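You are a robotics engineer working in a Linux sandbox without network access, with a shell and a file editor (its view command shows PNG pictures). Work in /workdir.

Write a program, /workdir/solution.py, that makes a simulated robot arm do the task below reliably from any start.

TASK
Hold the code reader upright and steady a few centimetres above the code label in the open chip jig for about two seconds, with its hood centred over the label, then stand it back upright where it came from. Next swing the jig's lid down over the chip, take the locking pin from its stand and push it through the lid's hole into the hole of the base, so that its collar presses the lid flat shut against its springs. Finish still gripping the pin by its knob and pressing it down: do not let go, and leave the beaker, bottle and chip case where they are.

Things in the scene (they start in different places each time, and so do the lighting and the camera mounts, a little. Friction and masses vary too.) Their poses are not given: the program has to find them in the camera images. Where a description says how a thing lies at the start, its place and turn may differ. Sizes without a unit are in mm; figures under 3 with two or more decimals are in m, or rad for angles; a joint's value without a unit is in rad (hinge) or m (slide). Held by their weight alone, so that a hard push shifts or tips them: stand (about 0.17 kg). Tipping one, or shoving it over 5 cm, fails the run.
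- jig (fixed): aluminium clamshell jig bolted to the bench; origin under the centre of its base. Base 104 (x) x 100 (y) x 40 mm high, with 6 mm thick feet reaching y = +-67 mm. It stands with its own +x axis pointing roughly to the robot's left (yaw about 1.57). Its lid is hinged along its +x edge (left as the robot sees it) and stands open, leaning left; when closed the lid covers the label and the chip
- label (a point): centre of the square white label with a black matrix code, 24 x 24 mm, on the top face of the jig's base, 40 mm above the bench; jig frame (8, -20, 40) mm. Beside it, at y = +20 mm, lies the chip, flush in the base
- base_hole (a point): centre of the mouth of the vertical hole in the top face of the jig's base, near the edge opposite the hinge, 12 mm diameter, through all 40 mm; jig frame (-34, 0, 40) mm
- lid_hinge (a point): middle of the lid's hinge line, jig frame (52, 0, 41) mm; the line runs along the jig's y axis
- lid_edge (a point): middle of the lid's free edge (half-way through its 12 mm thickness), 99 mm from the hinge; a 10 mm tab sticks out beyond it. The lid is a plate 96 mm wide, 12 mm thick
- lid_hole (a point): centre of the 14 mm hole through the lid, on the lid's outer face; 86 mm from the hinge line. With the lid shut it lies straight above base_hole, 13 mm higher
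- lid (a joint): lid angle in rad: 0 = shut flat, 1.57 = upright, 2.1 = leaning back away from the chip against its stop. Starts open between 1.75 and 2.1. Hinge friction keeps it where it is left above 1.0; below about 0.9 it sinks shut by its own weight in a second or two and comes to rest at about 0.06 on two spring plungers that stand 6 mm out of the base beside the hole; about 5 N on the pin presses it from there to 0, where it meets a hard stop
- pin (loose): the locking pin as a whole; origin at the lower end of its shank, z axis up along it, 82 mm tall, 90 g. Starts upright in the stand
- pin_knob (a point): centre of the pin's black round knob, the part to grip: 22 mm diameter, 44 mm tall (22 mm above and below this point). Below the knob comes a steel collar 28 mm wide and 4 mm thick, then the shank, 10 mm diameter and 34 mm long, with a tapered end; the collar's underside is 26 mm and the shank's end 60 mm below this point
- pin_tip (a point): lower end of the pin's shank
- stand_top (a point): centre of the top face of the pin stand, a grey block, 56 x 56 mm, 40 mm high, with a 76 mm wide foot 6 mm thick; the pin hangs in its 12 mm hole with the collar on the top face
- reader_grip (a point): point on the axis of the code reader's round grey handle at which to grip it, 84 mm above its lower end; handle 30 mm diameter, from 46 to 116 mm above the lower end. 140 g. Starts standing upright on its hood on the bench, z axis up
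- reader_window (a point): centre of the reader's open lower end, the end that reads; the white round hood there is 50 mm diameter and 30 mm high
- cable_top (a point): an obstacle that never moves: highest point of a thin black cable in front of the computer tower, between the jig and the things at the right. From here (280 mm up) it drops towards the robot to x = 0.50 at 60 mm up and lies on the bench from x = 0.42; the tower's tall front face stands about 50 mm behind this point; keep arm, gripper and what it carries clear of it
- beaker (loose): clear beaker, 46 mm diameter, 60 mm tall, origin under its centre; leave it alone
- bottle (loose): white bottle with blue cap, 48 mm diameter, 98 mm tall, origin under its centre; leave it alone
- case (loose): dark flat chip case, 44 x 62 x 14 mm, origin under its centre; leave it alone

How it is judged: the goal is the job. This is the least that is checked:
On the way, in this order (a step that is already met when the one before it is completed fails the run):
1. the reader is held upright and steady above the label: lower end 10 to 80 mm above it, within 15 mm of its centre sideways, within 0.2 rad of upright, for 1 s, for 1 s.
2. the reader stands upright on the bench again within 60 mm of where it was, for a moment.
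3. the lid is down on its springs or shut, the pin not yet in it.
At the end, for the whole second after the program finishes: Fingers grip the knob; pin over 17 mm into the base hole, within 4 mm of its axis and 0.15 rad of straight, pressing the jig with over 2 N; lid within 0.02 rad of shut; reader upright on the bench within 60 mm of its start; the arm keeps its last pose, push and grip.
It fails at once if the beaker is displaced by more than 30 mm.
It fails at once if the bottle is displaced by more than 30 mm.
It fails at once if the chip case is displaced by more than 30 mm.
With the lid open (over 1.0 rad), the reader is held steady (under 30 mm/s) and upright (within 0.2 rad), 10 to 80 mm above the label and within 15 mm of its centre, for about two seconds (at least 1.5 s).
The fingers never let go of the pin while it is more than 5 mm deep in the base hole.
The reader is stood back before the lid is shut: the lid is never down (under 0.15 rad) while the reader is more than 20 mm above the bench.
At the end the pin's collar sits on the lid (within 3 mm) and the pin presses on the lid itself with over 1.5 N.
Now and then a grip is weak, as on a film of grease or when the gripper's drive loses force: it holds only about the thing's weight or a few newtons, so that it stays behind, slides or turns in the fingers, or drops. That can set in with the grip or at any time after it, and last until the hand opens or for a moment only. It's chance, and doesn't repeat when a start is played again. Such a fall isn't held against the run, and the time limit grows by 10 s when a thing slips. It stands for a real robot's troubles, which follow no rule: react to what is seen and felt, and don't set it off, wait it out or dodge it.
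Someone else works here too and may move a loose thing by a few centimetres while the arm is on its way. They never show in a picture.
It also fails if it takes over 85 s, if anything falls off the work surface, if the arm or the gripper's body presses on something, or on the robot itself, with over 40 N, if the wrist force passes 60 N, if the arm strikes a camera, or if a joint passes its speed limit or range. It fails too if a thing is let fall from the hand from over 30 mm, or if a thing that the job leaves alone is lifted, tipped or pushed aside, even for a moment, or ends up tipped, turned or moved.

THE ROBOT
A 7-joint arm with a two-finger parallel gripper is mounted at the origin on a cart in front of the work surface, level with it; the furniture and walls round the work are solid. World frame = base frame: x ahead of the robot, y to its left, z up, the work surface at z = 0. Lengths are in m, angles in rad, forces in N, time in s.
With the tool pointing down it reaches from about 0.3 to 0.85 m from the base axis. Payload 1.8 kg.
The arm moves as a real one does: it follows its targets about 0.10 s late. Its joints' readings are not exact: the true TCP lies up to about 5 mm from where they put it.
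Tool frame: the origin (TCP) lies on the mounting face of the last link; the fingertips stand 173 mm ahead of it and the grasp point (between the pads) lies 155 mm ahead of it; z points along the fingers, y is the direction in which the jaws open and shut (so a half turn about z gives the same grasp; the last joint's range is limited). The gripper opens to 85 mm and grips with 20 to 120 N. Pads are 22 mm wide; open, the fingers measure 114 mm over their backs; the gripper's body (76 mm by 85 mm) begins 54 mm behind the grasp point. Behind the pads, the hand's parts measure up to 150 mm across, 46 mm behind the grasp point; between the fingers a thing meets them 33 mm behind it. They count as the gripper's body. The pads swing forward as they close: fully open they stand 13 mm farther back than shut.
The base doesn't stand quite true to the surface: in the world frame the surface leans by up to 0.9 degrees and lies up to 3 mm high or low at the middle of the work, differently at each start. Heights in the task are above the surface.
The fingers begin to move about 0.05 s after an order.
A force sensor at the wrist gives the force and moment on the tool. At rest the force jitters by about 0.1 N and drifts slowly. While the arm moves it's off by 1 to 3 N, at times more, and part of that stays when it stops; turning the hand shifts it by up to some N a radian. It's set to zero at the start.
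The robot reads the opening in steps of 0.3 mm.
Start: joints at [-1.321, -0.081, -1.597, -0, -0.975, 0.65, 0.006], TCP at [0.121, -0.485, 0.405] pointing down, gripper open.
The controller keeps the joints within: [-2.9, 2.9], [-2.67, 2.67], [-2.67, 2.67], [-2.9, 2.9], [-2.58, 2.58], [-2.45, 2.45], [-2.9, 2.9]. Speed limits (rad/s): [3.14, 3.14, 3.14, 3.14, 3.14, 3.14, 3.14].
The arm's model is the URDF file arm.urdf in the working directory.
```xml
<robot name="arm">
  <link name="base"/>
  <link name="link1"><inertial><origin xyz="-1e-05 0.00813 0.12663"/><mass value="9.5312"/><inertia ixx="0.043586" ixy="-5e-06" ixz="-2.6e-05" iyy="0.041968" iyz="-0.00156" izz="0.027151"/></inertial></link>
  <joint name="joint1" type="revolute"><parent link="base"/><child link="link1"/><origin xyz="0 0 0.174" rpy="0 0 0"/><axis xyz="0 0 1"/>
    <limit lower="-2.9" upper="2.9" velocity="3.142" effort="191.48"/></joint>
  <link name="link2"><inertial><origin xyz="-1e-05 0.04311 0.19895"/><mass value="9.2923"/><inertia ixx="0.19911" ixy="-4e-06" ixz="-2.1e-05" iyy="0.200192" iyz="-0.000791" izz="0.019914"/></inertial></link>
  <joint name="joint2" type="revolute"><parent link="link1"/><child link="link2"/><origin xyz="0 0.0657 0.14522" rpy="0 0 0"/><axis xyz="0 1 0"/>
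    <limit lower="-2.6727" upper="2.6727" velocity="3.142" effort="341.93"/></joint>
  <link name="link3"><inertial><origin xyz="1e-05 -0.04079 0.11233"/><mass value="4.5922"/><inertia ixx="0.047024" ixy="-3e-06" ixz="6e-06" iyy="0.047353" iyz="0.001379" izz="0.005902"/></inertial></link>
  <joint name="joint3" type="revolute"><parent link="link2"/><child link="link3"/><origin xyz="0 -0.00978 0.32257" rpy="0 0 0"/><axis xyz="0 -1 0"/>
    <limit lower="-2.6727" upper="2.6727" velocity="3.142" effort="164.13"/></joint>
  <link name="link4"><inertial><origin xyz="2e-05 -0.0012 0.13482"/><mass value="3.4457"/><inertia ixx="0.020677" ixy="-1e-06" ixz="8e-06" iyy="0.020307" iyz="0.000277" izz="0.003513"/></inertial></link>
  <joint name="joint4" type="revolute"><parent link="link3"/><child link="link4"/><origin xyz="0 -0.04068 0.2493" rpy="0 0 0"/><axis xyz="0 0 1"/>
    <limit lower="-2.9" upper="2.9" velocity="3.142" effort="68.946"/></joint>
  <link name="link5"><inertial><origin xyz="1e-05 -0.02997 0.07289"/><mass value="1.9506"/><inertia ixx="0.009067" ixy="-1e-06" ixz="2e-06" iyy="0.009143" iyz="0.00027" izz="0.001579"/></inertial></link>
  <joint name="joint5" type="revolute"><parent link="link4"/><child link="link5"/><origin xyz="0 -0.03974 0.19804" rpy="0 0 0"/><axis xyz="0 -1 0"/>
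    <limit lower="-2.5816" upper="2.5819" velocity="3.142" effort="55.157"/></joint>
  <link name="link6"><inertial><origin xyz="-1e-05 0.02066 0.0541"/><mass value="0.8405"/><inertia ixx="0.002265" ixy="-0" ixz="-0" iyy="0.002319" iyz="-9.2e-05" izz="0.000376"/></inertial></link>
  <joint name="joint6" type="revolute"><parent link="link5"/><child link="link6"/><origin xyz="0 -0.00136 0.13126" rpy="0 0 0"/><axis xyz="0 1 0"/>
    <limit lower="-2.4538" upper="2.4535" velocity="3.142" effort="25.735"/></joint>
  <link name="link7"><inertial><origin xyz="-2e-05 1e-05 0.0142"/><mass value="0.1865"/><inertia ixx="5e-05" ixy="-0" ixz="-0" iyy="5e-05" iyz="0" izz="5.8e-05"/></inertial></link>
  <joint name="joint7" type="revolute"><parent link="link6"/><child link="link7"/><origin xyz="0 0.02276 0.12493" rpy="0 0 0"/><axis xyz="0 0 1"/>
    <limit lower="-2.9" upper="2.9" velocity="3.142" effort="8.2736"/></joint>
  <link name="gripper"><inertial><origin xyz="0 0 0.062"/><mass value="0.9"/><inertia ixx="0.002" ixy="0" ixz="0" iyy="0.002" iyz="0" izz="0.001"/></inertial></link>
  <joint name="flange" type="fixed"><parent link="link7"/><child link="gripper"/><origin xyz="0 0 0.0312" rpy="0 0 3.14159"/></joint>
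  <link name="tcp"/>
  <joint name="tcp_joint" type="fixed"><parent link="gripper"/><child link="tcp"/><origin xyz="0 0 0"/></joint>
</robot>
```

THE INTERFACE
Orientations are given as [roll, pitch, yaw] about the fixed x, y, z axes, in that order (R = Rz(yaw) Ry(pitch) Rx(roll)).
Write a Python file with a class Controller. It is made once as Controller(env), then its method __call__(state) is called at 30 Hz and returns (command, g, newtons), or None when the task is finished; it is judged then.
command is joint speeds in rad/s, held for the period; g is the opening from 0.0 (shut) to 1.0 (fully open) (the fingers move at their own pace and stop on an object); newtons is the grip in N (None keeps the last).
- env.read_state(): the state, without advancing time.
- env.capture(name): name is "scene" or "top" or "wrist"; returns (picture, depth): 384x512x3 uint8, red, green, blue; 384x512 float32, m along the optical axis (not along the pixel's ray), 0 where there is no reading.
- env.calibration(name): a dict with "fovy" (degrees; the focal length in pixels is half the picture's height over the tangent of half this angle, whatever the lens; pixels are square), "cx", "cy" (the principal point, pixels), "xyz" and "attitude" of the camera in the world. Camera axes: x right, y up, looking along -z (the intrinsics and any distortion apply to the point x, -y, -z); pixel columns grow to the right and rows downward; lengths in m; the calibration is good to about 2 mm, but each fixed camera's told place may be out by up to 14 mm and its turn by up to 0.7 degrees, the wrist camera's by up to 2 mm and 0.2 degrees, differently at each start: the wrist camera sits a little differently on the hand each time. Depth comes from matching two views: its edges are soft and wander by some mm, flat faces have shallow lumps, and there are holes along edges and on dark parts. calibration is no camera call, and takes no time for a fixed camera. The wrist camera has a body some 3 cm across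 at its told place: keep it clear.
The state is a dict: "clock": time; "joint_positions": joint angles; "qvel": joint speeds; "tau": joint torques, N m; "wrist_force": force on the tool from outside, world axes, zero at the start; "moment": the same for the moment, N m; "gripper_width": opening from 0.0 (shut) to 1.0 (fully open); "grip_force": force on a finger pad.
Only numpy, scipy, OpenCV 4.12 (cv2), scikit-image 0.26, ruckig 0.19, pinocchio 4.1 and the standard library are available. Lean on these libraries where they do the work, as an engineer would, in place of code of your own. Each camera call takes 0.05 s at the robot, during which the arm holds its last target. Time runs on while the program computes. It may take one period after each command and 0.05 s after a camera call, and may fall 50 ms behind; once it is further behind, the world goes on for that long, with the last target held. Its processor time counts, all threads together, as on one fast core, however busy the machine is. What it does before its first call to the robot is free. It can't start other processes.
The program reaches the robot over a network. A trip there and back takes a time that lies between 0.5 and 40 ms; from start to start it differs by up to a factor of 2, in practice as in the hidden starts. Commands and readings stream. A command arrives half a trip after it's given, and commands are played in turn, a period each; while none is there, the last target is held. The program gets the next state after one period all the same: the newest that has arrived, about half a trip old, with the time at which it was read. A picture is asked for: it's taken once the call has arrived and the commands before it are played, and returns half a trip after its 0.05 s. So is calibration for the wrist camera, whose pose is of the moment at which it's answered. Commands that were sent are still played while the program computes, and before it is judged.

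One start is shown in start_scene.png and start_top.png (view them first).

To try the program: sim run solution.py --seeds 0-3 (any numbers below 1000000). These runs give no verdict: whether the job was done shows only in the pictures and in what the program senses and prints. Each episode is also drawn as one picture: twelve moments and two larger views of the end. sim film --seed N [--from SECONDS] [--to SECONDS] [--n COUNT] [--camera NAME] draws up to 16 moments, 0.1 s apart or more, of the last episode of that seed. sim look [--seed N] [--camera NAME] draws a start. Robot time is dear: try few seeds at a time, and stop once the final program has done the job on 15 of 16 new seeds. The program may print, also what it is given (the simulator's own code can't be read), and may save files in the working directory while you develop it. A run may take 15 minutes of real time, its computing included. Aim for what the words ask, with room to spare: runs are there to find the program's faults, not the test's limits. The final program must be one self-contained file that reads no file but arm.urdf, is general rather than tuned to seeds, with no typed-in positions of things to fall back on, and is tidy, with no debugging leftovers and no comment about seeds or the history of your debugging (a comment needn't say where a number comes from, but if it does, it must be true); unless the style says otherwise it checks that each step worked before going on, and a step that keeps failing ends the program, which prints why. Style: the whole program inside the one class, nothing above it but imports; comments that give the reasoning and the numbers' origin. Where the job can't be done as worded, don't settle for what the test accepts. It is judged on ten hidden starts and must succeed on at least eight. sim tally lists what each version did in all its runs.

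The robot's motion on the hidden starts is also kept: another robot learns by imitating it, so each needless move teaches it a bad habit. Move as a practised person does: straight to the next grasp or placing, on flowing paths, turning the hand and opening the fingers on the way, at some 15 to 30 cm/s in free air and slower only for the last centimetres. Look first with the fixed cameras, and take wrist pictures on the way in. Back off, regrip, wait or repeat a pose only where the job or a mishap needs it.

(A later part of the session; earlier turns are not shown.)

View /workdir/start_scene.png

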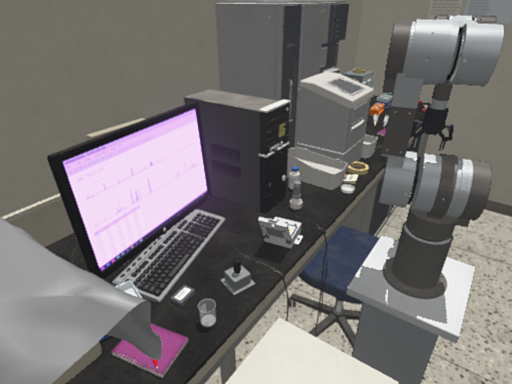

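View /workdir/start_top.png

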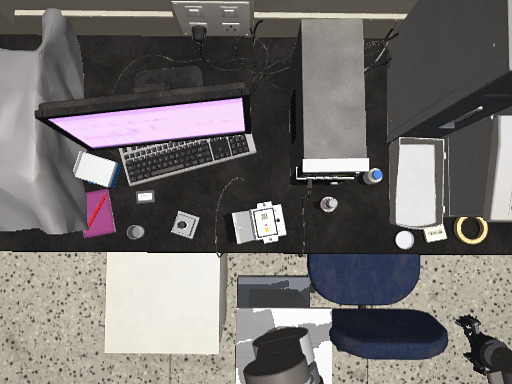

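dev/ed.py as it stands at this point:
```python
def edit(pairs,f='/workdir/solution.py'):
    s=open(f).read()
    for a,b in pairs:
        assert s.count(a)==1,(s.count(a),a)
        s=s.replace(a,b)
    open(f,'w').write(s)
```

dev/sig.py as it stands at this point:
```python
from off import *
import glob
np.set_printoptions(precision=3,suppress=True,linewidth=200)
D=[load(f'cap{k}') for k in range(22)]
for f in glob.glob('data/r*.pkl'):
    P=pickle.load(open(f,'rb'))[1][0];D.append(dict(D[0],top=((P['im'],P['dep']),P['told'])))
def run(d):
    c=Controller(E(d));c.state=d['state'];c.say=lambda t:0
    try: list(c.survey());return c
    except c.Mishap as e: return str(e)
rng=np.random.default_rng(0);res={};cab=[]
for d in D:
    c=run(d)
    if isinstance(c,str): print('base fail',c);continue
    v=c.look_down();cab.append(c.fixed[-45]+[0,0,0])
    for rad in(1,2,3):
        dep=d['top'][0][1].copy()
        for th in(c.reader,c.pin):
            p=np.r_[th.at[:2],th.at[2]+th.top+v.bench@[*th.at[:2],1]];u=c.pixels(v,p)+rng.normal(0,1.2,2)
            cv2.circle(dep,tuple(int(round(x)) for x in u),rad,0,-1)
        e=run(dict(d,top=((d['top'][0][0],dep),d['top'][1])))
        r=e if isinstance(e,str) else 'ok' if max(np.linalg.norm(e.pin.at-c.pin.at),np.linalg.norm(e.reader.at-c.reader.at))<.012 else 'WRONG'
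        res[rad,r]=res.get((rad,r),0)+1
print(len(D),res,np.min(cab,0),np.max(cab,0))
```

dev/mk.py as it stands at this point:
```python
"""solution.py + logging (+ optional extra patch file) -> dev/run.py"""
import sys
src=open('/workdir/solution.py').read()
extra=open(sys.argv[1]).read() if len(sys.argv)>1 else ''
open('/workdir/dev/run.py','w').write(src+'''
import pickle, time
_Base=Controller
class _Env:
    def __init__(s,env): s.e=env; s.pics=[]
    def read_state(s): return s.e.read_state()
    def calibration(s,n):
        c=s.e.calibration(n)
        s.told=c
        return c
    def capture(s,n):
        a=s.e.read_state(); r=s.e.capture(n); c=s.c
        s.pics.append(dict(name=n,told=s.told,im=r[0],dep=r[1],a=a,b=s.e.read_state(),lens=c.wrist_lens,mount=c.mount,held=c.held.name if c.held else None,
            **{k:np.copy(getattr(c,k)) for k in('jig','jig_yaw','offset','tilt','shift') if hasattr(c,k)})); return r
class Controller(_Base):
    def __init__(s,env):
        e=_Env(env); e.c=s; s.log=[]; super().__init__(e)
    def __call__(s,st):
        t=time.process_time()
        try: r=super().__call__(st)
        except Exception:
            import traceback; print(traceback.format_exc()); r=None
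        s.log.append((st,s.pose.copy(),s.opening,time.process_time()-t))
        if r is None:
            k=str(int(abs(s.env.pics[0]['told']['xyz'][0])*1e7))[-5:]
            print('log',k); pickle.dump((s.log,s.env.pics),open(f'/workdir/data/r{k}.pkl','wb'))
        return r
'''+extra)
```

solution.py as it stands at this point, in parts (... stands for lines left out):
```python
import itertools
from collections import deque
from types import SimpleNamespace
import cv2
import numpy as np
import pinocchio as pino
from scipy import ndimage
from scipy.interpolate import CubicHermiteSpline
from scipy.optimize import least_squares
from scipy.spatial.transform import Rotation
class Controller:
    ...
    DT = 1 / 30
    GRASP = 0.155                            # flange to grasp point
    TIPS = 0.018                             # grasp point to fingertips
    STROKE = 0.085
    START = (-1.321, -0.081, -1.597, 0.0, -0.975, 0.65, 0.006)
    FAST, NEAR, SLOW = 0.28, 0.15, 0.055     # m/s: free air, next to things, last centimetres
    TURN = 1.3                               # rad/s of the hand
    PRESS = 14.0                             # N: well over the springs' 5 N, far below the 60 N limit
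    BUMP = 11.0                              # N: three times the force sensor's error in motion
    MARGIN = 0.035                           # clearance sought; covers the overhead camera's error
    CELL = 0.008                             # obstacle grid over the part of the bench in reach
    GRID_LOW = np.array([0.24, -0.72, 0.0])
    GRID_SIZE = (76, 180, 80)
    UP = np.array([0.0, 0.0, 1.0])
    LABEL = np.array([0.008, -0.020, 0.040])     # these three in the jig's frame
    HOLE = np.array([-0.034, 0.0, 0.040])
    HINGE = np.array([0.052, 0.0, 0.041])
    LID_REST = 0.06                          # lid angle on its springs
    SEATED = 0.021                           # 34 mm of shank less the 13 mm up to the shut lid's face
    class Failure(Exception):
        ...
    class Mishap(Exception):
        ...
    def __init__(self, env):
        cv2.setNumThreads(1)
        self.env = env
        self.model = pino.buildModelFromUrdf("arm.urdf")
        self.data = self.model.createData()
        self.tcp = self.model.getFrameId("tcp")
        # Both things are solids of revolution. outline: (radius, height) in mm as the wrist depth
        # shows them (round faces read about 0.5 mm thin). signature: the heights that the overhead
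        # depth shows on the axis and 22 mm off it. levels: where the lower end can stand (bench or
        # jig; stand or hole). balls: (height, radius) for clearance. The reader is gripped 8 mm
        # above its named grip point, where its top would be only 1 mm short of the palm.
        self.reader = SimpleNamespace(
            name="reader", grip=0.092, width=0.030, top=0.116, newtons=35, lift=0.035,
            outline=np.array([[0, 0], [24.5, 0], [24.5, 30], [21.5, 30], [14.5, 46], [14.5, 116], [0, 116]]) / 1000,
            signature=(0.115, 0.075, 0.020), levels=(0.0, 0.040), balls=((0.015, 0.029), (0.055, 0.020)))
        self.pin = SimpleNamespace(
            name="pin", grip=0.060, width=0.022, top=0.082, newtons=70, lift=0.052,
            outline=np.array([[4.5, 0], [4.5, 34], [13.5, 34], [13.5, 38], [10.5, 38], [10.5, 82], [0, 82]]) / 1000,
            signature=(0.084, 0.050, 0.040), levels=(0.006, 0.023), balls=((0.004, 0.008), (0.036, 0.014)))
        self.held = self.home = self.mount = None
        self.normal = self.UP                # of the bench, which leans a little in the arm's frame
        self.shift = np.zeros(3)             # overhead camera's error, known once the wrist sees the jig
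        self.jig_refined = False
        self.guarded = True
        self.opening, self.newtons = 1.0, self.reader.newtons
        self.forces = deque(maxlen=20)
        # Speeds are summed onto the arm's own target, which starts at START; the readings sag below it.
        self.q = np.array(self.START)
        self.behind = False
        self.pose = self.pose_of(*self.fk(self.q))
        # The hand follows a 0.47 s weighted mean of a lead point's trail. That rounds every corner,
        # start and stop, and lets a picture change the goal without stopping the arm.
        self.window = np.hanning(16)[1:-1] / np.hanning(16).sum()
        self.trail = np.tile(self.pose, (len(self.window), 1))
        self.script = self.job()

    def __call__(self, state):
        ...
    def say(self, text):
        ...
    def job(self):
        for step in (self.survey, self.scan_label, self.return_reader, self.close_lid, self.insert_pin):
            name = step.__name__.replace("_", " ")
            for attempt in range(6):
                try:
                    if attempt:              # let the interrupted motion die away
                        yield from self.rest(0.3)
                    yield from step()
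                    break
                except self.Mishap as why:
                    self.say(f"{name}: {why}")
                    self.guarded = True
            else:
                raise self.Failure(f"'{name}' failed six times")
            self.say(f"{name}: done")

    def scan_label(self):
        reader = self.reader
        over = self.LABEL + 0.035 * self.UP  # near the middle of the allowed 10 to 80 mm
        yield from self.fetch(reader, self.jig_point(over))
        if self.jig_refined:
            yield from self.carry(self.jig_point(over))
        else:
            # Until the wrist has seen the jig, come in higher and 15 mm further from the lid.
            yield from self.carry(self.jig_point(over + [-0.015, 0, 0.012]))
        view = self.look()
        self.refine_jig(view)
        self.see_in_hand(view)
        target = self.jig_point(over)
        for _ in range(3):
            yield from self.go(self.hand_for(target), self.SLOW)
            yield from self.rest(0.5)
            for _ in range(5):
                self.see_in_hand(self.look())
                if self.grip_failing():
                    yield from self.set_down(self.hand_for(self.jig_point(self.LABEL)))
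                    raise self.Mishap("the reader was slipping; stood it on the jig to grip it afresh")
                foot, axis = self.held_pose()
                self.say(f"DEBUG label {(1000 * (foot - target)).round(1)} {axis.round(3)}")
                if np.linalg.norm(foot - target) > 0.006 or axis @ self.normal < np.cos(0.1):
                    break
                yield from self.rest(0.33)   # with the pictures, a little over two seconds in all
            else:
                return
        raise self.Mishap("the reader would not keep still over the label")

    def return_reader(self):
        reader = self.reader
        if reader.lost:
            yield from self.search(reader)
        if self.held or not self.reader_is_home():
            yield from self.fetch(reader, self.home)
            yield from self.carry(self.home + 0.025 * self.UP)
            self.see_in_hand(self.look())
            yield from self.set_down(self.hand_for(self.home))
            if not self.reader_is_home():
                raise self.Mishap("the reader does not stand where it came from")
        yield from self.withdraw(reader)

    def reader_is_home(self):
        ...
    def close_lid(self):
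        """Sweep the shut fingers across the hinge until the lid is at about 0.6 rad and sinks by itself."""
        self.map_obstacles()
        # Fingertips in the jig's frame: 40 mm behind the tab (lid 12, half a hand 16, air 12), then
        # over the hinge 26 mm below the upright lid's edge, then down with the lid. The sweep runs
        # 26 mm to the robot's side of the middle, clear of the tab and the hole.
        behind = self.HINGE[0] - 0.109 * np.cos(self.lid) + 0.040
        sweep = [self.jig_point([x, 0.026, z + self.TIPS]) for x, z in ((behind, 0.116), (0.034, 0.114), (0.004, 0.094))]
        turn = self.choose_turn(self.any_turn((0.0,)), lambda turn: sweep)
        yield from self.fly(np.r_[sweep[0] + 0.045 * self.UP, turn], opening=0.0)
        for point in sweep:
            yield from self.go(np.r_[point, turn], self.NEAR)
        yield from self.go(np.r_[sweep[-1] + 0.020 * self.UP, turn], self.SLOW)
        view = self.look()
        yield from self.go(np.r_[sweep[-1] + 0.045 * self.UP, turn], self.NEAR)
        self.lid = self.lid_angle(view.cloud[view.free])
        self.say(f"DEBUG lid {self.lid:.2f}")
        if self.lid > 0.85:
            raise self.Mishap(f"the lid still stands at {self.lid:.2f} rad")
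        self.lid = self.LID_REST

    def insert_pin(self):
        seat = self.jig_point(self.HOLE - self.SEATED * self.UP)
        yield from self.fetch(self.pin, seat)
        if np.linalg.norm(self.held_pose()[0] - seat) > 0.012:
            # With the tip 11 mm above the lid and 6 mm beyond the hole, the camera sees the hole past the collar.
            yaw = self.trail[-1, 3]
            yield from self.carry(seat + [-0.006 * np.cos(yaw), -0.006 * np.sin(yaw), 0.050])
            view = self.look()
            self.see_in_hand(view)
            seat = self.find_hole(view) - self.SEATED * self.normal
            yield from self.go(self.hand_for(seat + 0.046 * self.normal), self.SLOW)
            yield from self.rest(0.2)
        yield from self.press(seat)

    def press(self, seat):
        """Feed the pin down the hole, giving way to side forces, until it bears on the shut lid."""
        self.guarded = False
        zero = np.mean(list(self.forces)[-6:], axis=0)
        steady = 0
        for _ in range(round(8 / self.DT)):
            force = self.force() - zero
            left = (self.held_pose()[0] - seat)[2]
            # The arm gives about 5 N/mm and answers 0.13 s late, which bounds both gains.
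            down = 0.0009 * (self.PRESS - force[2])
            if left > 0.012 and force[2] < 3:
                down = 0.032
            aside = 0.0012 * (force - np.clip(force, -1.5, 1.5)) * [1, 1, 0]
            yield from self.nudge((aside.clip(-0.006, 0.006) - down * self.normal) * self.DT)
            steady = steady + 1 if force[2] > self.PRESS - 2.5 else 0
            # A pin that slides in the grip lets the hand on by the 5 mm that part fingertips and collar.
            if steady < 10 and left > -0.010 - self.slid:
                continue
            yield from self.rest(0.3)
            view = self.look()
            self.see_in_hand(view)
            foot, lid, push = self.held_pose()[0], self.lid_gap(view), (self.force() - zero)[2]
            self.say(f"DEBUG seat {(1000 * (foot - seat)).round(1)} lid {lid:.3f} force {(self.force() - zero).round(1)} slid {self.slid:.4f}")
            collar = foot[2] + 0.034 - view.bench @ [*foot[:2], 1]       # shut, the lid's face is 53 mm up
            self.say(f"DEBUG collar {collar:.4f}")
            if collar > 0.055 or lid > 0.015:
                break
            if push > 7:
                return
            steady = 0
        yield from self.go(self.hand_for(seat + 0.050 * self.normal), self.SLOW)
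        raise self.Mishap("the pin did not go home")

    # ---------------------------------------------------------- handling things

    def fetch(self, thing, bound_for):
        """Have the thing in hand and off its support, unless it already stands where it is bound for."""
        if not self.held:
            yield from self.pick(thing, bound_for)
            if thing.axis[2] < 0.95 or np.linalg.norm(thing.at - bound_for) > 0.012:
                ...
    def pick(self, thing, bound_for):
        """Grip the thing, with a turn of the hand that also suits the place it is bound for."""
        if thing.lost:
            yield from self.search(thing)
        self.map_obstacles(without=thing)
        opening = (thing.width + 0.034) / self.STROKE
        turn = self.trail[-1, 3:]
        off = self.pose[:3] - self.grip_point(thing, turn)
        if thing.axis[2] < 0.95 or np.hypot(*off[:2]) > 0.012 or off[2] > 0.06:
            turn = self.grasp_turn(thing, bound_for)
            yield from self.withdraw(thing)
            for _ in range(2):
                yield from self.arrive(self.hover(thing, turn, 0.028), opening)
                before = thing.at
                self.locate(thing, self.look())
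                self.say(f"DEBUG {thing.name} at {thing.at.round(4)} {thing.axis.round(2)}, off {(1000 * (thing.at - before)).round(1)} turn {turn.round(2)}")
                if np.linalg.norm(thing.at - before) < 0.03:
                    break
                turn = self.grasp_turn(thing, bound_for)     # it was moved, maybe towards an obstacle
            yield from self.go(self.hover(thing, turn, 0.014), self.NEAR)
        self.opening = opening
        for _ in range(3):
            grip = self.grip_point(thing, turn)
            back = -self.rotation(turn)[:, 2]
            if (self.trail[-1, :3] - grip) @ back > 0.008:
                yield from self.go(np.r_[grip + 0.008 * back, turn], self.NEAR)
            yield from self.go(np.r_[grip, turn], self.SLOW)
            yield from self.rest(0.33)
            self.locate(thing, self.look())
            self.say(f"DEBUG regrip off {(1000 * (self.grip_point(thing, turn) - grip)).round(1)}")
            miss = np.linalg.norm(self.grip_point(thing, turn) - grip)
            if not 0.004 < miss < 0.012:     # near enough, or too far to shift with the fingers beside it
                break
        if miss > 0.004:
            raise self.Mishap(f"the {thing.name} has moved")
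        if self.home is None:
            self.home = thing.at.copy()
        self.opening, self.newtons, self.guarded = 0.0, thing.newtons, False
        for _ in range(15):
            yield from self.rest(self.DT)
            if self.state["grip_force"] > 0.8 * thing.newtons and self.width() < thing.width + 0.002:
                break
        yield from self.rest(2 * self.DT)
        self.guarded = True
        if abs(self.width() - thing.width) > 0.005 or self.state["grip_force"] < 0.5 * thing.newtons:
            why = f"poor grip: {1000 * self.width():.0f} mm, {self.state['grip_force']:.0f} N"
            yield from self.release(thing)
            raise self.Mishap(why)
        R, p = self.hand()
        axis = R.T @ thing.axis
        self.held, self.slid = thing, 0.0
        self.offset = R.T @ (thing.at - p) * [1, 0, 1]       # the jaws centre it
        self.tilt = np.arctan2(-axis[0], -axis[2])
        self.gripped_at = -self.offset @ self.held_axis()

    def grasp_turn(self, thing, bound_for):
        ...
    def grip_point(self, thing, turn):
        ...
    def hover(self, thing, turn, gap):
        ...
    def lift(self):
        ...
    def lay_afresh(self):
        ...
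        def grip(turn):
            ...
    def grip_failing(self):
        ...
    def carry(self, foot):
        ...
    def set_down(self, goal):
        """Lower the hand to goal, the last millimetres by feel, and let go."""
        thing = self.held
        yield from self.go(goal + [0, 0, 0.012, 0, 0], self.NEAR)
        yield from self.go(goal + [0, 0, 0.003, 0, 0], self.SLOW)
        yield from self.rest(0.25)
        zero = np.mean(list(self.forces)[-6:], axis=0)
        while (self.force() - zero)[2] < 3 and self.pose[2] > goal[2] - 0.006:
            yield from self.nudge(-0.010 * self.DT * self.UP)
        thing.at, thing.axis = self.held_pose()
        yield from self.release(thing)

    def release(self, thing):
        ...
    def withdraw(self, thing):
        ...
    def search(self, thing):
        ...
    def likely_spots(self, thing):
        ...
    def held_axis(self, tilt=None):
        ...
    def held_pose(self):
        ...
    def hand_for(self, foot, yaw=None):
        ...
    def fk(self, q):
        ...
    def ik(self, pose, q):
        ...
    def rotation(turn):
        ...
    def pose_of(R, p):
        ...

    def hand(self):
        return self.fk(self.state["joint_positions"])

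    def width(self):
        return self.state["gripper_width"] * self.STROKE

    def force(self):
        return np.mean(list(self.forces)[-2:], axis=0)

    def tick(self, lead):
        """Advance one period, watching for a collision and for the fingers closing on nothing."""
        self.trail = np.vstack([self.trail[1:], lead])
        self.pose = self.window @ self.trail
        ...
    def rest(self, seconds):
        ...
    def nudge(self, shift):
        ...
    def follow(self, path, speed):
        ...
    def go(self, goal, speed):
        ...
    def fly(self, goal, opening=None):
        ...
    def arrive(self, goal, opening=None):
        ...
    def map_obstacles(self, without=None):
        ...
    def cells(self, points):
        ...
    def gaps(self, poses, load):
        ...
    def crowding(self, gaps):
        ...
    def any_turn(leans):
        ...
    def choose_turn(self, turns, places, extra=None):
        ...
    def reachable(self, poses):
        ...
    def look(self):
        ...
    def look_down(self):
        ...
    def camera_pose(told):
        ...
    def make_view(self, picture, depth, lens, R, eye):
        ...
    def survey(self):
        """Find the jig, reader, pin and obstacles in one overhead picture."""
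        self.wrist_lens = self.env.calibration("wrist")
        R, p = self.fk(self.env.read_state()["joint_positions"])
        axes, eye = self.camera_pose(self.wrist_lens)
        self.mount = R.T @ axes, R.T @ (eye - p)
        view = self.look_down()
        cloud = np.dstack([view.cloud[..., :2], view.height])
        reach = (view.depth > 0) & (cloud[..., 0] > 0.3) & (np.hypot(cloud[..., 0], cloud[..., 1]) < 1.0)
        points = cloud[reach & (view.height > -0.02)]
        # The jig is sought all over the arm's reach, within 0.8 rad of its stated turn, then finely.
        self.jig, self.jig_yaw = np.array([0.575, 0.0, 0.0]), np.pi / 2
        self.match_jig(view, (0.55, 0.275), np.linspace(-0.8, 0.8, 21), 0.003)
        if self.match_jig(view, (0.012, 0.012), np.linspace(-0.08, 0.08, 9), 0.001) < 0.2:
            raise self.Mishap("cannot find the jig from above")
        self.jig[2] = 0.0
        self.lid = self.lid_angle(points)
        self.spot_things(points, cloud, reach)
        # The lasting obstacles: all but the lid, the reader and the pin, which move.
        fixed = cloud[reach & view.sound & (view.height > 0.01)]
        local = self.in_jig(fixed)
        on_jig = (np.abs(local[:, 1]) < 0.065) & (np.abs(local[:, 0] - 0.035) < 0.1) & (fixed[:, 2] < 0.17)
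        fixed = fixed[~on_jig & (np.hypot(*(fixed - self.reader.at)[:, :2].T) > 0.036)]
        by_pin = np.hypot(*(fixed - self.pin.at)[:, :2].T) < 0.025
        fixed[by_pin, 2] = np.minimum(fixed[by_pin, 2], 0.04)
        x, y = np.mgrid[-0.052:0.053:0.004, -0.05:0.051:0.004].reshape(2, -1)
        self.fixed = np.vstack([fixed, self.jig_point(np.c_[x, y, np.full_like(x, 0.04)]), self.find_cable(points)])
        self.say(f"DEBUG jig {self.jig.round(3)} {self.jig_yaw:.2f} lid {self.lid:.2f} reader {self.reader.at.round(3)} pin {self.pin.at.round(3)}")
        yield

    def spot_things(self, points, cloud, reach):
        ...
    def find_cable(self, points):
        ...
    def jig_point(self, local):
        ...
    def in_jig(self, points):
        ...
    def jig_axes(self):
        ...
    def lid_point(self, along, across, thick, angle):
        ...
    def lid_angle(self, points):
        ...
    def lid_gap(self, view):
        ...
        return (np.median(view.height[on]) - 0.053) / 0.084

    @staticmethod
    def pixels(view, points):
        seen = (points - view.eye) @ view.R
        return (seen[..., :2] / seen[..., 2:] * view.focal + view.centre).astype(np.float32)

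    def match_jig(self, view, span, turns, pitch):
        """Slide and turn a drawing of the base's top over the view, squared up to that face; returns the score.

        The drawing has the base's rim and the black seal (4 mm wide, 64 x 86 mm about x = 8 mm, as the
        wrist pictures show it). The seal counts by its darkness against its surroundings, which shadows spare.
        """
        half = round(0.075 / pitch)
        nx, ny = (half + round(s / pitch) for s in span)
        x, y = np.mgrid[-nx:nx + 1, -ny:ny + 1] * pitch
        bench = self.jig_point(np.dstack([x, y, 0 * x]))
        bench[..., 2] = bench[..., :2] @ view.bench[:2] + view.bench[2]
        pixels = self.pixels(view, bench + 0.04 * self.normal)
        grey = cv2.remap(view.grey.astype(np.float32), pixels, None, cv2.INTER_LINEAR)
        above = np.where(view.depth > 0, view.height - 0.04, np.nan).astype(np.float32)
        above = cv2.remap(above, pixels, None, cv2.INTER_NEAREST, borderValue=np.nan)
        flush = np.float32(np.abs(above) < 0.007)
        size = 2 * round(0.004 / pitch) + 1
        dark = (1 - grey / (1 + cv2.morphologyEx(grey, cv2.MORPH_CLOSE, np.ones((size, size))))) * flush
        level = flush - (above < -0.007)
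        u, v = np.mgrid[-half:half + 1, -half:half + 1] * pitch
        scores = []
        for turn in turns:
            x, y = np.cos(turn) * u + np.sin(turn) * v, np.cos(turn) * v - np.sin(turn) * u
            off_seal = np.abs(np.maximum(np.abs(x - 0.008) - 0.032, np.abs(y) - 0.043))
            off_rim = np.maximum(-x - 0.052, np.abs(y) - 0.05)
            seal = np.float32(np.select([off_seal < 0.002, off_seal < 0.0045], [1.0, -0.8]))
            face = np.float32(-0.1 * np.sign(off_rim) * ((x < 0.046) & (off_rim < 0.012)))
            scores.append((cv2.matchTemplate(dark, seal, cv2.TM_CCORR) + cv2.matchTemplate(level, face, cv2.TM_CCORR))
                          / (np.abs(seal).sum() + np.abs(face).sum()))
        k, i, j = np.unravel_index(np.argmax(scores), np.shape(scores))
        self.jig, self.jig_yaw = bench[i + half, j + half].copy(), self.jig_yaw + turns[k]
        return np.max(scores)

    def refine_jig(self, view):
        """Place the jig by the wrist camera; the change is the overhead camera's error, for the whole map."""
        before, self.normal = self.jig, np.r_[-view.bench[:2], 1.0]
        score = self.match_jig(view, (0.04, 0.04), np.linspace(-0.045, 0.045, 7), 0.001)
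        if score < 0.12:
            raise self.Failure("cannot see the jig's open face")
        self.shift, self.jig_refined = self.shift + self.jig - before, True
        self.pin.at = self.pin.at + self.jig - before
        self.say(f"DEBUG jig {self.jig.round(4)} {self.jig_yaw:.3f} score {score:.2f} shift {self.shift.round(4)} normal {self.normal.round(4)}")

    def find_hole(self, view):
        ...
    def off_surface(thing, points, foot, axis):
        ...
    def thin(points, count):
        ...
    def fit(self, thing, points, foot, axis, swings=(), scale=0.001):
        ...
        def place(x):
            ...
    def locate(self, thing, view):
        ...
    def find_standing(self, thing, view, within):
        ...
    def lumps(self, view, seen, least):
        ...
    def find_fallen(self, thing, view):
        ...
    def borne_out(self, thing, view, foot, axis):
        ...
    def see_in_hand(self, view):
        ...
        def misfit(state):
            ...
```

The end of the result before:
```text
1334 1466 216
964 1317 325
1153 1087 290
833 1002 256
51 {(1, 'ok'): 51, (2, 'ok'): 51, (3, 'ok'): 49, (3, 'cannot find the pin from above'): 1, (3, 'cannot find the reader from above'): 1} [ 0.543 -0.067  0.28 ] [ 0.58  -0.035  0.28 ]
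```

```bash
cd /workdir; python3 - <<'E'
import sys;sys.path.insert(0,'dev')
from ed import edit
s=open('solution.py').read()
s=''.join(l for l in s.splitlines(True) if 'DEBUG' not in l);open('solution.py','w').write(s)
def span(a,b): i=s.index(a);return s[i:s.index(b,i)]
edit([
(span("    def insert_pin(","    # ---------------------------------------------------------- handling"),'''    def insert_pin(self):
        seat = self.jig_point(self.HOLE - self.SEATED * self.UP)     # where the pin's tip ends up
        yield from self.fetch(self.pin, seat)
        if np.linalg.norm(self.held_pose()[0] - seat) > 0.012:
            # Aim 11 mm above the lid and 6 mm beyond the hole, so that the camera sees it past the collar.
            yaw = self.trail[-1, 3]
            yield from self.carry(seat + [-0.006 * np.cos(yaw), -0.006 * np.sin(yaw), 0.050])
            view = self.look()
            self.see_in_hand(view)
            seat = self.find_hole(view) - self.SEATED * self.normal
            yield from self.go(self.hand_for(seat + 0.046 * self.normal), self.SLOW)
            yield from self.rest(0.2)
        try:
            yield from self.press(seat)
        except self.Mishap:
            if self.held:                    # back out, still gripping, to aim again
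                yield from self.go(self.hand_for(seat + 0.050 * self.normal), self.SLOW)
            raise

    def press(self, seat):
        """Feed the pin down the hole, giving way to side forces, until it bears on the shut lid."""
        self.guarded = False
        zero, steady = self.force(6), 0
        for _ in range(round(8 / self.DT)):
            force = self.force() - zero
            left = (self.held_pose()[0] - seat)[2]
            # The collar meets the lid 5 mm before the end; from 12 mm on, the speed follows the force.
            # The arm gives about 5 N/mm and answers some 0.13 s late, which bounds both gains.
            down = 0.032 if left > 0.012 and force[2] < 3 else 0.0009 * (self.PRESS - force[2])
            aside = 0.0012 * (force - np.clip(force, -1.5, 1.5)) * [1, 1, 0]
            yield from self.nudge((aside.clip(-0.006, 0.006) - down * self.normal) * self.DT)
            steady = steady + 1 if force[2] > self.PRESS - 2.5 else 0
            # If the pin slides in the grip, the hand goes on until the fingertips meet the collar, 5 mm lower.
            if steady < 10 and left > -0.010 - self.slid:
                continue
            yield from self.rest(0.3)
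            view = self.look()
            self.see_in_hand(view)
            foot, lid, push = self.held_pose()[0], self.lid_gap(view), (self.force() - zero)[2]
            gap = foot[2] + 0.034 - 0.053 - view.bench @ [*foot[:2], 1]      # collar over the shut lid's face
            report = f"lid at {lid:.3f} rad, collar {1000 * gap:+.1f} mm from its seat, pushing with {push:.0f} N"
            if gap > 0.002 or lid > 0.015:
                raise self.Mishap(f"not home: {report}")
            if push > 7:
                return report
            steady = 0
        raise self.Mishap("the push would not settle")

'''),
("            yield from self.press(seat)\n        except","            return (yield from self.press(seat))\n        except"),
('''                    yield from step()
                    break
''','''                    report = yield from step()
                    break
'''),
('''self.say(f"{name}: done")''','''self.say(f"{name}: done, {report}")'''),
('''        for step in (self.survey,''','''        """Each step checks its own result and reports it; after a mishap it starts again from how things are."""
        for step in (self.survey,'''),
('''            else:
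                return
        raise self.Mishap("the reader would not keep still''','''            else:
                x, y, z = 1000 * (self.in_jig(foot) - self.LABEL)
                return f"hood {z:.0f} mm above the label and {np.hypot(x, y):.1f} mm off its centre"
        raise self.Mishap("the reader would not keep still'''),
('''        yield from self.withdraw(reader)
''','''        yield from self.withdraw(reader)
        return f"upright, {1000 * np.linalg.norm(reader.at - self.home):.1f} mm from where it stood"
'''),
('''        self.lid = self.lid_angle(view.cloud[view.free])
        if self.lid > 0.85:
            raise self.Mishap(f"the lid still stands at {self.lid:.2f} rad")
        self.lid = self.LID_REST
''','''        angle = self.lid = self.lid_angle(view.cloud[view.free])
        if angle > 0.85:
            raise self.Mishap(f"the lid still stands at {angle:.2f} rad")
        self.lid = self.LID_REST             # find_hole confirms it before the pin goes in
        return f"sinking from {angle:.2f} rad"
'''),
('''self.find_cable(points)])
        yield
''','''self.find_cable(points)])
        yield
        return f"jig at {self.jig[:2].round(2)}, reader at {self.reader.at[:2].round(2)}, pin at {self.pin.at[:2].round(2)}"
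'''),
("        zero = np.mean(list(self.forces)[-6:], axis=0)\n        while","        zero = self.force(6)\n        while"),
('''    def force(self):
        return np.mean(list(self.forces)[-2:], axis=0)''','''    def force(self, periods=2):
        return np.mean(list(self.forces)[-periods:], axis=0)'''),
('''        self.match_jig(view, (0.55, 0.275), np.linspace(-0.8, 0.8, 21), 0.003)
        if self.match_jig(view, (0.012, 0.012), np.linspace(-0.08, 0.08, 9), 0.001) < 0.2:
            raise self.Mishap("cannot find the jig from above")
''','''        self.match_jig(view, (0.55, 0.275), np.linspace(-0.8, 0.8, 21), 0.003, least=0.0)
        self.match_jig(view, (0.012, 0.012), np.linspace(-0.08, 0.08, 9), 0.001, least=0.2)
'''),
("def match_jig(self, view, span, turns, pitch):","def match_jig(self, view, span, turns, pitch, least):"),
("squared up to that face; returns the score.","squared up to that face, and put the jig there."),
('''        k, i, j = np.unravel_index(np.argmax(scores), np.shape(scores))
''','''        if np.max(scores) < least:           # a clear view scores about 0.37, less with the reader in the way
            raise self.Mishap("cannot see the jig's open face")
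        k, i, j = np.unravel_index(np.argmax(scores), np.shape(scores))
'''),
("        return np.max(scores)\n",""),
('''        score = self.match_jig(view, (0.04, 0.04), np.linspace(-0.045, 0.045, 7), 0.001)
        if score < 0.12:
            raise self.Failure("cannot see the jig's open face")
''','''        self.match_jig(view, (0.04, 0.04), np.linspace(-0.045, 0.045, 7), 0.001, least=0.15)
'''),
('''        # The lasting obstacles: all but the lid, the reader and the pin, which move.
        fixed = cloud[reach & view.sound & (view.height > 0.01)]''','''        # The lasting obstacles: all but the lid, the reader and the pin, which move. Low down the
        # soft edges count too, because a thin rim like the beaker's shows as nothing else.
        fixed = cloud[reach & (view.sound | (view.height < 0.07)) & (view.height > 0.01)]'''),
("(fixed - self.reader.at)[:, :2].T) > 0.036)]","(fixed - self.reader.at)[:, :2].T) > 0.042)]"),
("N: three times the force sensor's error in motion","N: over three times the force sensor's usual error in motion"),
('''signature: the heights that the overhead
        # depth shows on the axis and 22 mm off it. levels: where the lower end can stand (bench or
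        # jig; stand or hole). balls: (height, radius) for clearance. The reader is gripped 8 mm
        # above its named grip point, where its top would be only 1 mm short of the palm.''','''signature: the heights that the overhead
        # depth shows on the axis, 13 mm and 22 mm off it. levels: where the lower end can stand (bench
        # or jig; stand or hole). balls: (height, radius) for clearance. The reader is gripped 8 mm
        # above its named grip point, at which its top would be only 1 mm short of the palm.'''),
("        self.held = self.home = self.mount = None\n",'''        self.held = self.home = None         # the thing in the hand; where the reader stood
        # The held thing's lower end in the hand's frame, its swing about the jaws' axis, the height on
        # it at which it was gripped, and how far it has slid out since.
        self.offset, self.tilt, self.gripped_at, self.slid = np.zeros(3), 0.0, 0.0, 0.0
'''),
('''            yield from self.rest(0.33)
            self.locate(''','''            yield from self.rest(0.33)
            self.locate('''),
('''        if thing.axis[2] < 0.95 or np.hypot(*off[:2]) > 0.012 or off[2] > 0.06:
''','''        if thing.axis[2] < 0.95 or np.hypot(*off[:2]) > 0.012 or off[2] > 0.06:      # unless already astride it
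'''),
])
edit([("lens=c.wrist_lens,mount=c.mount","lens=c.wrist_lens,mount=c.mount"),("told=s.told,","told=s.e.calibration(n) if n=='top' else None,")],'dev/mk.py')
E
python3 dev/sig.py; awk 'length>120{print FILENAME":"FNR": "$0}' solution.py
```

```text
51 {(1, 'ok'): 51, (2, 'ok'): 51, (3, 'ok'): 49, (3, 'cannot find the pin from above'): 1, (3, 'cannot find the reader from above'): 1} [ 0.543 -0.067  0.28 ] [ 0.58  -0.035  0.28 ]
solution.py:185:         sweep = [self.jig_point([x, 0.026, z + self.TIPS]) for x, z in ((behind, 0.116), (0.034, 0.114), (0.004, 0.094))]
solution.py:355:         room = cv2.distanceTransform(np.uint8(self.tops < 0.014), cv2.DIST_L2, 5) * ((np.abs(x - 0.48) < 0.05) & (np.abs(y) < 0.45))
solution.py:437:         spots = sorted((spot for spot in spots if np.hypot(*(spot - last)) < 0.3), key=lambda spot: np.hypot(*(spot - last)))
solution.py:525:         times = np.maximum(np.linalg.norm(steps[:, :3], axis=1) / speed, np.linalg.norm(steps[:, 3:], axis=1) / self.TURN)
solution.py:588:         balls = [(0, side * y, z, r) for y, z, r in ((0.032, 0.005, 0.014), (0.046, -0.028, 0.018), (0.054, -0.055, 0.021))
solution.py:634:                 if error > 1e-3 or np.abs(q - before).max() > 0.7 or (np.abs(q) > self.model.upperPositionLimit - 0.15).any():
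solution.py:668:         view = SimpleNamespace(grey=picture.max(2), depth=depth, R=R, eye=eye, centre=np.array([lens["cx"], lens["cy"]]),
solution.py:717:         return f"jig at {self.jig[:2].round(2)}, reader at {self.reader.at[:2].round(2)}, pin at {self.pin.at[:2].round(2)}"
solution.py:731:             rings = [near[(radius >= a) & (radius < b), 2] for a, b in ((0, 0.008), (0.011, 0.015), (0.019, 0.025), (0.042, 0.055))]
solution.py:852:         mouth = face[i + 44, j + 44] + 0.00125 * ray / np.linalg.norm(ray) * [1, 1, 0] + self.jig_axes() @ (self.HOLE - lid_hole)
solution.py:902:                 body = view.sound & (np.hypot(off[..., 0], off[..., 1]) < thing.width / 2 + 0.003) & (np.abs(off[..., 2] + 0.018) < 0.022)
solution.py:977:             offset, tilt = self.fit(thing, points, offset + thing.grip * (axis - self.held_axis()), self.held_axis())[0], self.tilt
```

```bash
cd /workdir; python3 - <<'E'
import sys;sys.path.insert(0,'dev')
from ed import edit
edit([
('''        sweep = [self.jig_point([x, 0.026, z + self.TIPS]) for x, z in ((behind, 0.116), (0.034, 0.114), (0.004, 0.094))]''',
'''        sweep = [self.jig_point([x, 0.026, z + self.TIPS])
                 for x, z in ((behind, 0.116), (0.034, 0.114), (0.004, 0.094))]'''),
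('''cv2.DIST_L2, 5) * ((np.abs(x - 0.48) < 0.05) & (np.abs(y) < 0.45))''','''cv2.DIST_L2, 5)
        room *= (np.abs(x - 0.48) < 0.05) & (np.abs(y) < 0.45)       # in easy reach, well back from the edge'''),
('''        spots = sorted((spot for spot in spots if np.hypot(*(spot - last)) < 0.3), key=lambda spot: np.hypot(*(spot - last)))
        yield from spots[:2]''','''        spots.sort(key=lambda spot: np.hypot(*(spot - last)))
        yield from (spot for spot in spots[:2] if np.hypot(*(spot - last)) < 0.3)'''),
('''axis=1) / speed, np.linalg''','''axis=1) / speed,
                           np.linalg'''),
('''        balls = [(0, side * y, z, r) for y, z, r in ((0.032, 0.005, 0.014), (0.046, -0.028, 0.018), (0.054, -0.055, 0.021))
                 for side in (-1, 1)]                                            # fingers''','''        finger = ((0.032, 0.005, 0.014), (0.046, -0.028, 0.018), (0.054, -0.055, 0.021))
        balls = [(0, side * y, z, radius) for y, z, radius in finger for side in (-1, 1)]'''),
('''                if error > 1e-3 or np.abs(q - before).max() > 0.7 or (np.abs(q) > self.model.upperPositionLimit - 0.15).any():''','''                near_limit = (np.abs(q) > self.model.upperPositionLimit - 0.15).any()
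                if near_limit or error > 1e-3 or np.abs(q - before).max() > 0.7:'''),
('''R=R, eye=eye, centre=np.array([lens["cx"], lens["cy"]]),
''','''R=R, eye=eye,
                               centre=np.array([lens["cx"], lens["cy"]]),
'''),
('''        return f"jig at {self.jig[:2].round(2)}, reader at {self.reader.at[:2].round(2)}, pin at {self.pin.at[:2].round(2)}"''','''        return "jig at {}, reader at {}, pin at {}".format(*np.round([self.jig, self.reader.at, self.pin.at], 2)[:, :2])'''),
('''(radius < b), 2] for a, b in''','''(radius < b), 2]
                     for a, b in'''),
('''        mouth = face[i + 44, j + 44] + 0.00125 * ray / np.linalg.norm(ray) * [1, 1, 0] + self.jig_axes() @ (self.HOLE - lid_hole)
        return mouth''','''        centre = face[i + 44, j + 44] + 0.00125 * ray / np.linalg.norm(ray) * [1, 1, 0]
        return centre + self.jig_axes() @ (self.HOLE - lid_hole)'''),
('''                body = view.sound & (np.hypot(off[..., 0], off[..., 1]) < thing.width / 2 + 0.003) & (np.abs(off[..., 2] + 0.018) < 0.022)''','''                body = view.sound & (np.hypot(off[..., 0], off[..., 1]) < thing.width / 2 + 0.003)
                body &= np.abs(off[..., 2] + 0.018) < 0.022          # the top 40 mm: plain cylinder on both things'''),
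('''            offset, tilt = self.fit(thing, points, offset + thing.grip * (axis - self.held_axis()), self.held_axis())[0], self.tilt''','''            tilt, known = self.tilt, self.held_axis()
            offset, _ = self.fit(thing, points, offset + thing.grip * (axis - known), known)'''),
])
E
sim run solution.py --seeds 100-107
```

```text
seed 100: ran (31.02 s, 0.33 s of it while the program computed)
  peaks (forces smoothed over 0.04 s; joint_speed as a share of its limit): {'wrist_N': 15.6, 'joint_speed': 0.29}
  printed:
      0.2 s  survey: done, jig at [0.43 0.06], reader at [0.49 0.29], pin at [ 0.42 -0.22]
     11.1 s  scan label: done, hood 35 mm above the label and 0.4 mm off its centre
     14.7 s  return reader: done, upright, 0.6 mm from where it stood
     16.9 s  close lid: done, sinking from 0.64 rad
     20.8 s  insert pin: weak grip on the pin; put it back to grip it afresh
     23.1 s  insert pin: weak grip on the pin; put it back to grip it afresh
     29.7 s  insert pin: done, lid at -0.000 rad, collar -0.2 mm from its seat, pushing with 16 N
seed 101: ran (25.51 s, 0.32 s of it while the program computed)
  peaks (forces smoothed over 0.04 s; joint_speed as a share of its limit): {'wrist_N': 17.85, 'joint_speed': 0.35}
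  printed:
      0.2 s  survey: done, jig at [0.47 0.07], reader at [ 0.48 -0.19], pin at [0.47 0.35]
      9.0 s  scan label: done, hood 35 mm above the label and 0.8 mm off its centre
     12.4 s  return reader: done, upright, 2.5 mm from where it stood
     15.7 s  close lid: done, sinking from 0.67 rad
     24.2 s  insert pin: done, lid at -0.003 rad, collar -0.5 mm from its seat, pushing with 19 N
seed 102: ran (25.85 s, 0.33 s of it while the program computed)
  peaks (forces smoothed over 0.04 s; joint_speed as a share of its limit): {'wrist_N': 16.03, 'joint_speed': 0.28}
  printed:
      0.2 s  survey: done, jig at [0.5  0.06], reader at [ 0.39 -0.28], pin at [0.54 0.32]
      9.0 s  scan label: done, hood 35 mm above the label and 0.8 mm off its centre
     12.6 s  return reader: done, upright, 0.4 mm from where it stood
     16.1 s  close lid: done, sinking from 0.62 rad
     24.6 s  insert pin: done, lid at -0.004 rad, collar -0.7 mm from its seat, pushing with 17 N
seed 103: ran (29.17 s, 0.33 s of it while the program computed)
  peaks (forces smoothed over 0.04 s; joint_speed as a share of its limit): {'wrist_N': 18.85, 'joint_speed': 0.29}
  printed:
      0.3 s  survey: done, jig at [0.47 0.09], reader at [0.51 0.37], pin at [ 0.49 -0.21]
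     10.6 s  scan label: done, hood 35 mm above the label and 0.5 mm off its centre
     14.3 s  return reader: done, upright, 1.7 mm from where it stood
     16.7 s  close lid: done, sinking from 0.67 rad
     20.8 s  insert pin: weak grip on the pin; put it back to grip it afresh
     27.9 s  insert pin: done, lid at -0.001 rad, collar -0.2 mm from its seat, pushing with 19 N
seed 104: ran (25.82 s, 0.22 s of it while the program computed)
  peaks (forces smoothed over 0.04 s; joint_speed as a share of its limit): {'wrist_N': 13.68, 'joint_speed': 0.27}
  printed:
      0.2 s  survey: done, jig at [0.42 0.06], reader at [0.44 0.29], pin at [ 0.39 -0.21]
     10.6 s  scan label: done, hood 35 mm above the label and 0.4 mm off its centre
     14.1 s  return reader: done, upright, 0.4 mm from where it stood
     16.2 s  close lid: done, sinking from 0.64 rad
     24.5 s  insert pin: done, lid at -0.001 rad, collar -0.2 mm from its seat, pushing with 15 N
seed 105: ran (29.42 s, 0.23 s of it while the program computed)
  peaks (forces smoothed over 0.04 s; joint_speed as a share of its limit): {'wrist_N': 15.49, 'joint_speed': 0.36}
  printed:
      0.2 s  survey: done, jig at [0.51 0.09], reader at [ 0.54 -0.26], pin at [0.51 0.33]
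      9.7 s  scan label: done, hood 35 mm above the label and 0.6 mm off its centre
     13.7 s  return reader: done, upright, 0.6 mm from where it stood
     17.6 s  close lid: done, sinking from 0.63 rad
     21.3 s  insert pin: weak grip on the pin; put it back to grip it afresh
     28.1 s  insert pin: done, lid at -0.001 rad, collar -0.1 mm from its seat, pushing with 16 N
seed 106: ran (26.42 s, 0.29 s of it while the program computed)
  peaks (forces smoothed over 0.04 s; joint_speed as a share of its limit): {'wrist_N': 14.29, 'joint_speed': 0.32}
  printed:
      0.2 s  survey: done, jig at [0.47 0.08], reader at [0.55 0.3 ], pin at [ 0.45 -0.22]
     10.8 s  scan label: done, hood 35 mm above the label and 0.5 mm off its centre
     14.1 s  return reader: done, upright, 2.4 mm from where it stood
     16.4 s  close lid: done, sinking from 0.66 rad
     25.1 s  insert pin: done, lid at -0.000 rad, collar -0.1 mm from its seat, pushing with 15 N
seed 107: ran (25.75 s, 0.29 s of it while the program computed)
  peaks (forces smoothed over 0.04 s; joint_speed as a share of its limit): {'wrist_N': 15.12, 'joint_speed': 0.23}
  printed:
      0.2 s  survey: done, jig at [0.45 0.03], reader at [ 0.48 -0.26], pin at [0.42 0.33]
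      9.0 s  scan label: done, hood 35 mm above the label and 0.5 mm off its centre
     12.4 s  return reader: done, upright, 0.7 mm from where it stood
     15.8 s  close lid: done, sinking from 0.66 rad
     24.4 s  insert pin: done, lid at 0.001 rad, collar +0.1 mm from its seat, pushing with 15 N
seed 100 drawn, picture: /workdir/pics/film_65_100.png
seed 101 drawn, picture: /workdir/pics/film_65_101.png
seed 102 drawn, picture: /workdir/pics/film_65_102.png
seed 103 drawn, picture: /workdir/pics/film_65_103.png
seed 104 drawn, picture: /workdir/pics/film_65_104.png
seed 105 drawn, picture: /workdir/pics/film_65_105.png
seed 106 drawn, picture: /workdir/pics/film_65_106.png
seed 107 drawn, picture: /workdir/pics/film_65_107.png
8 run
```

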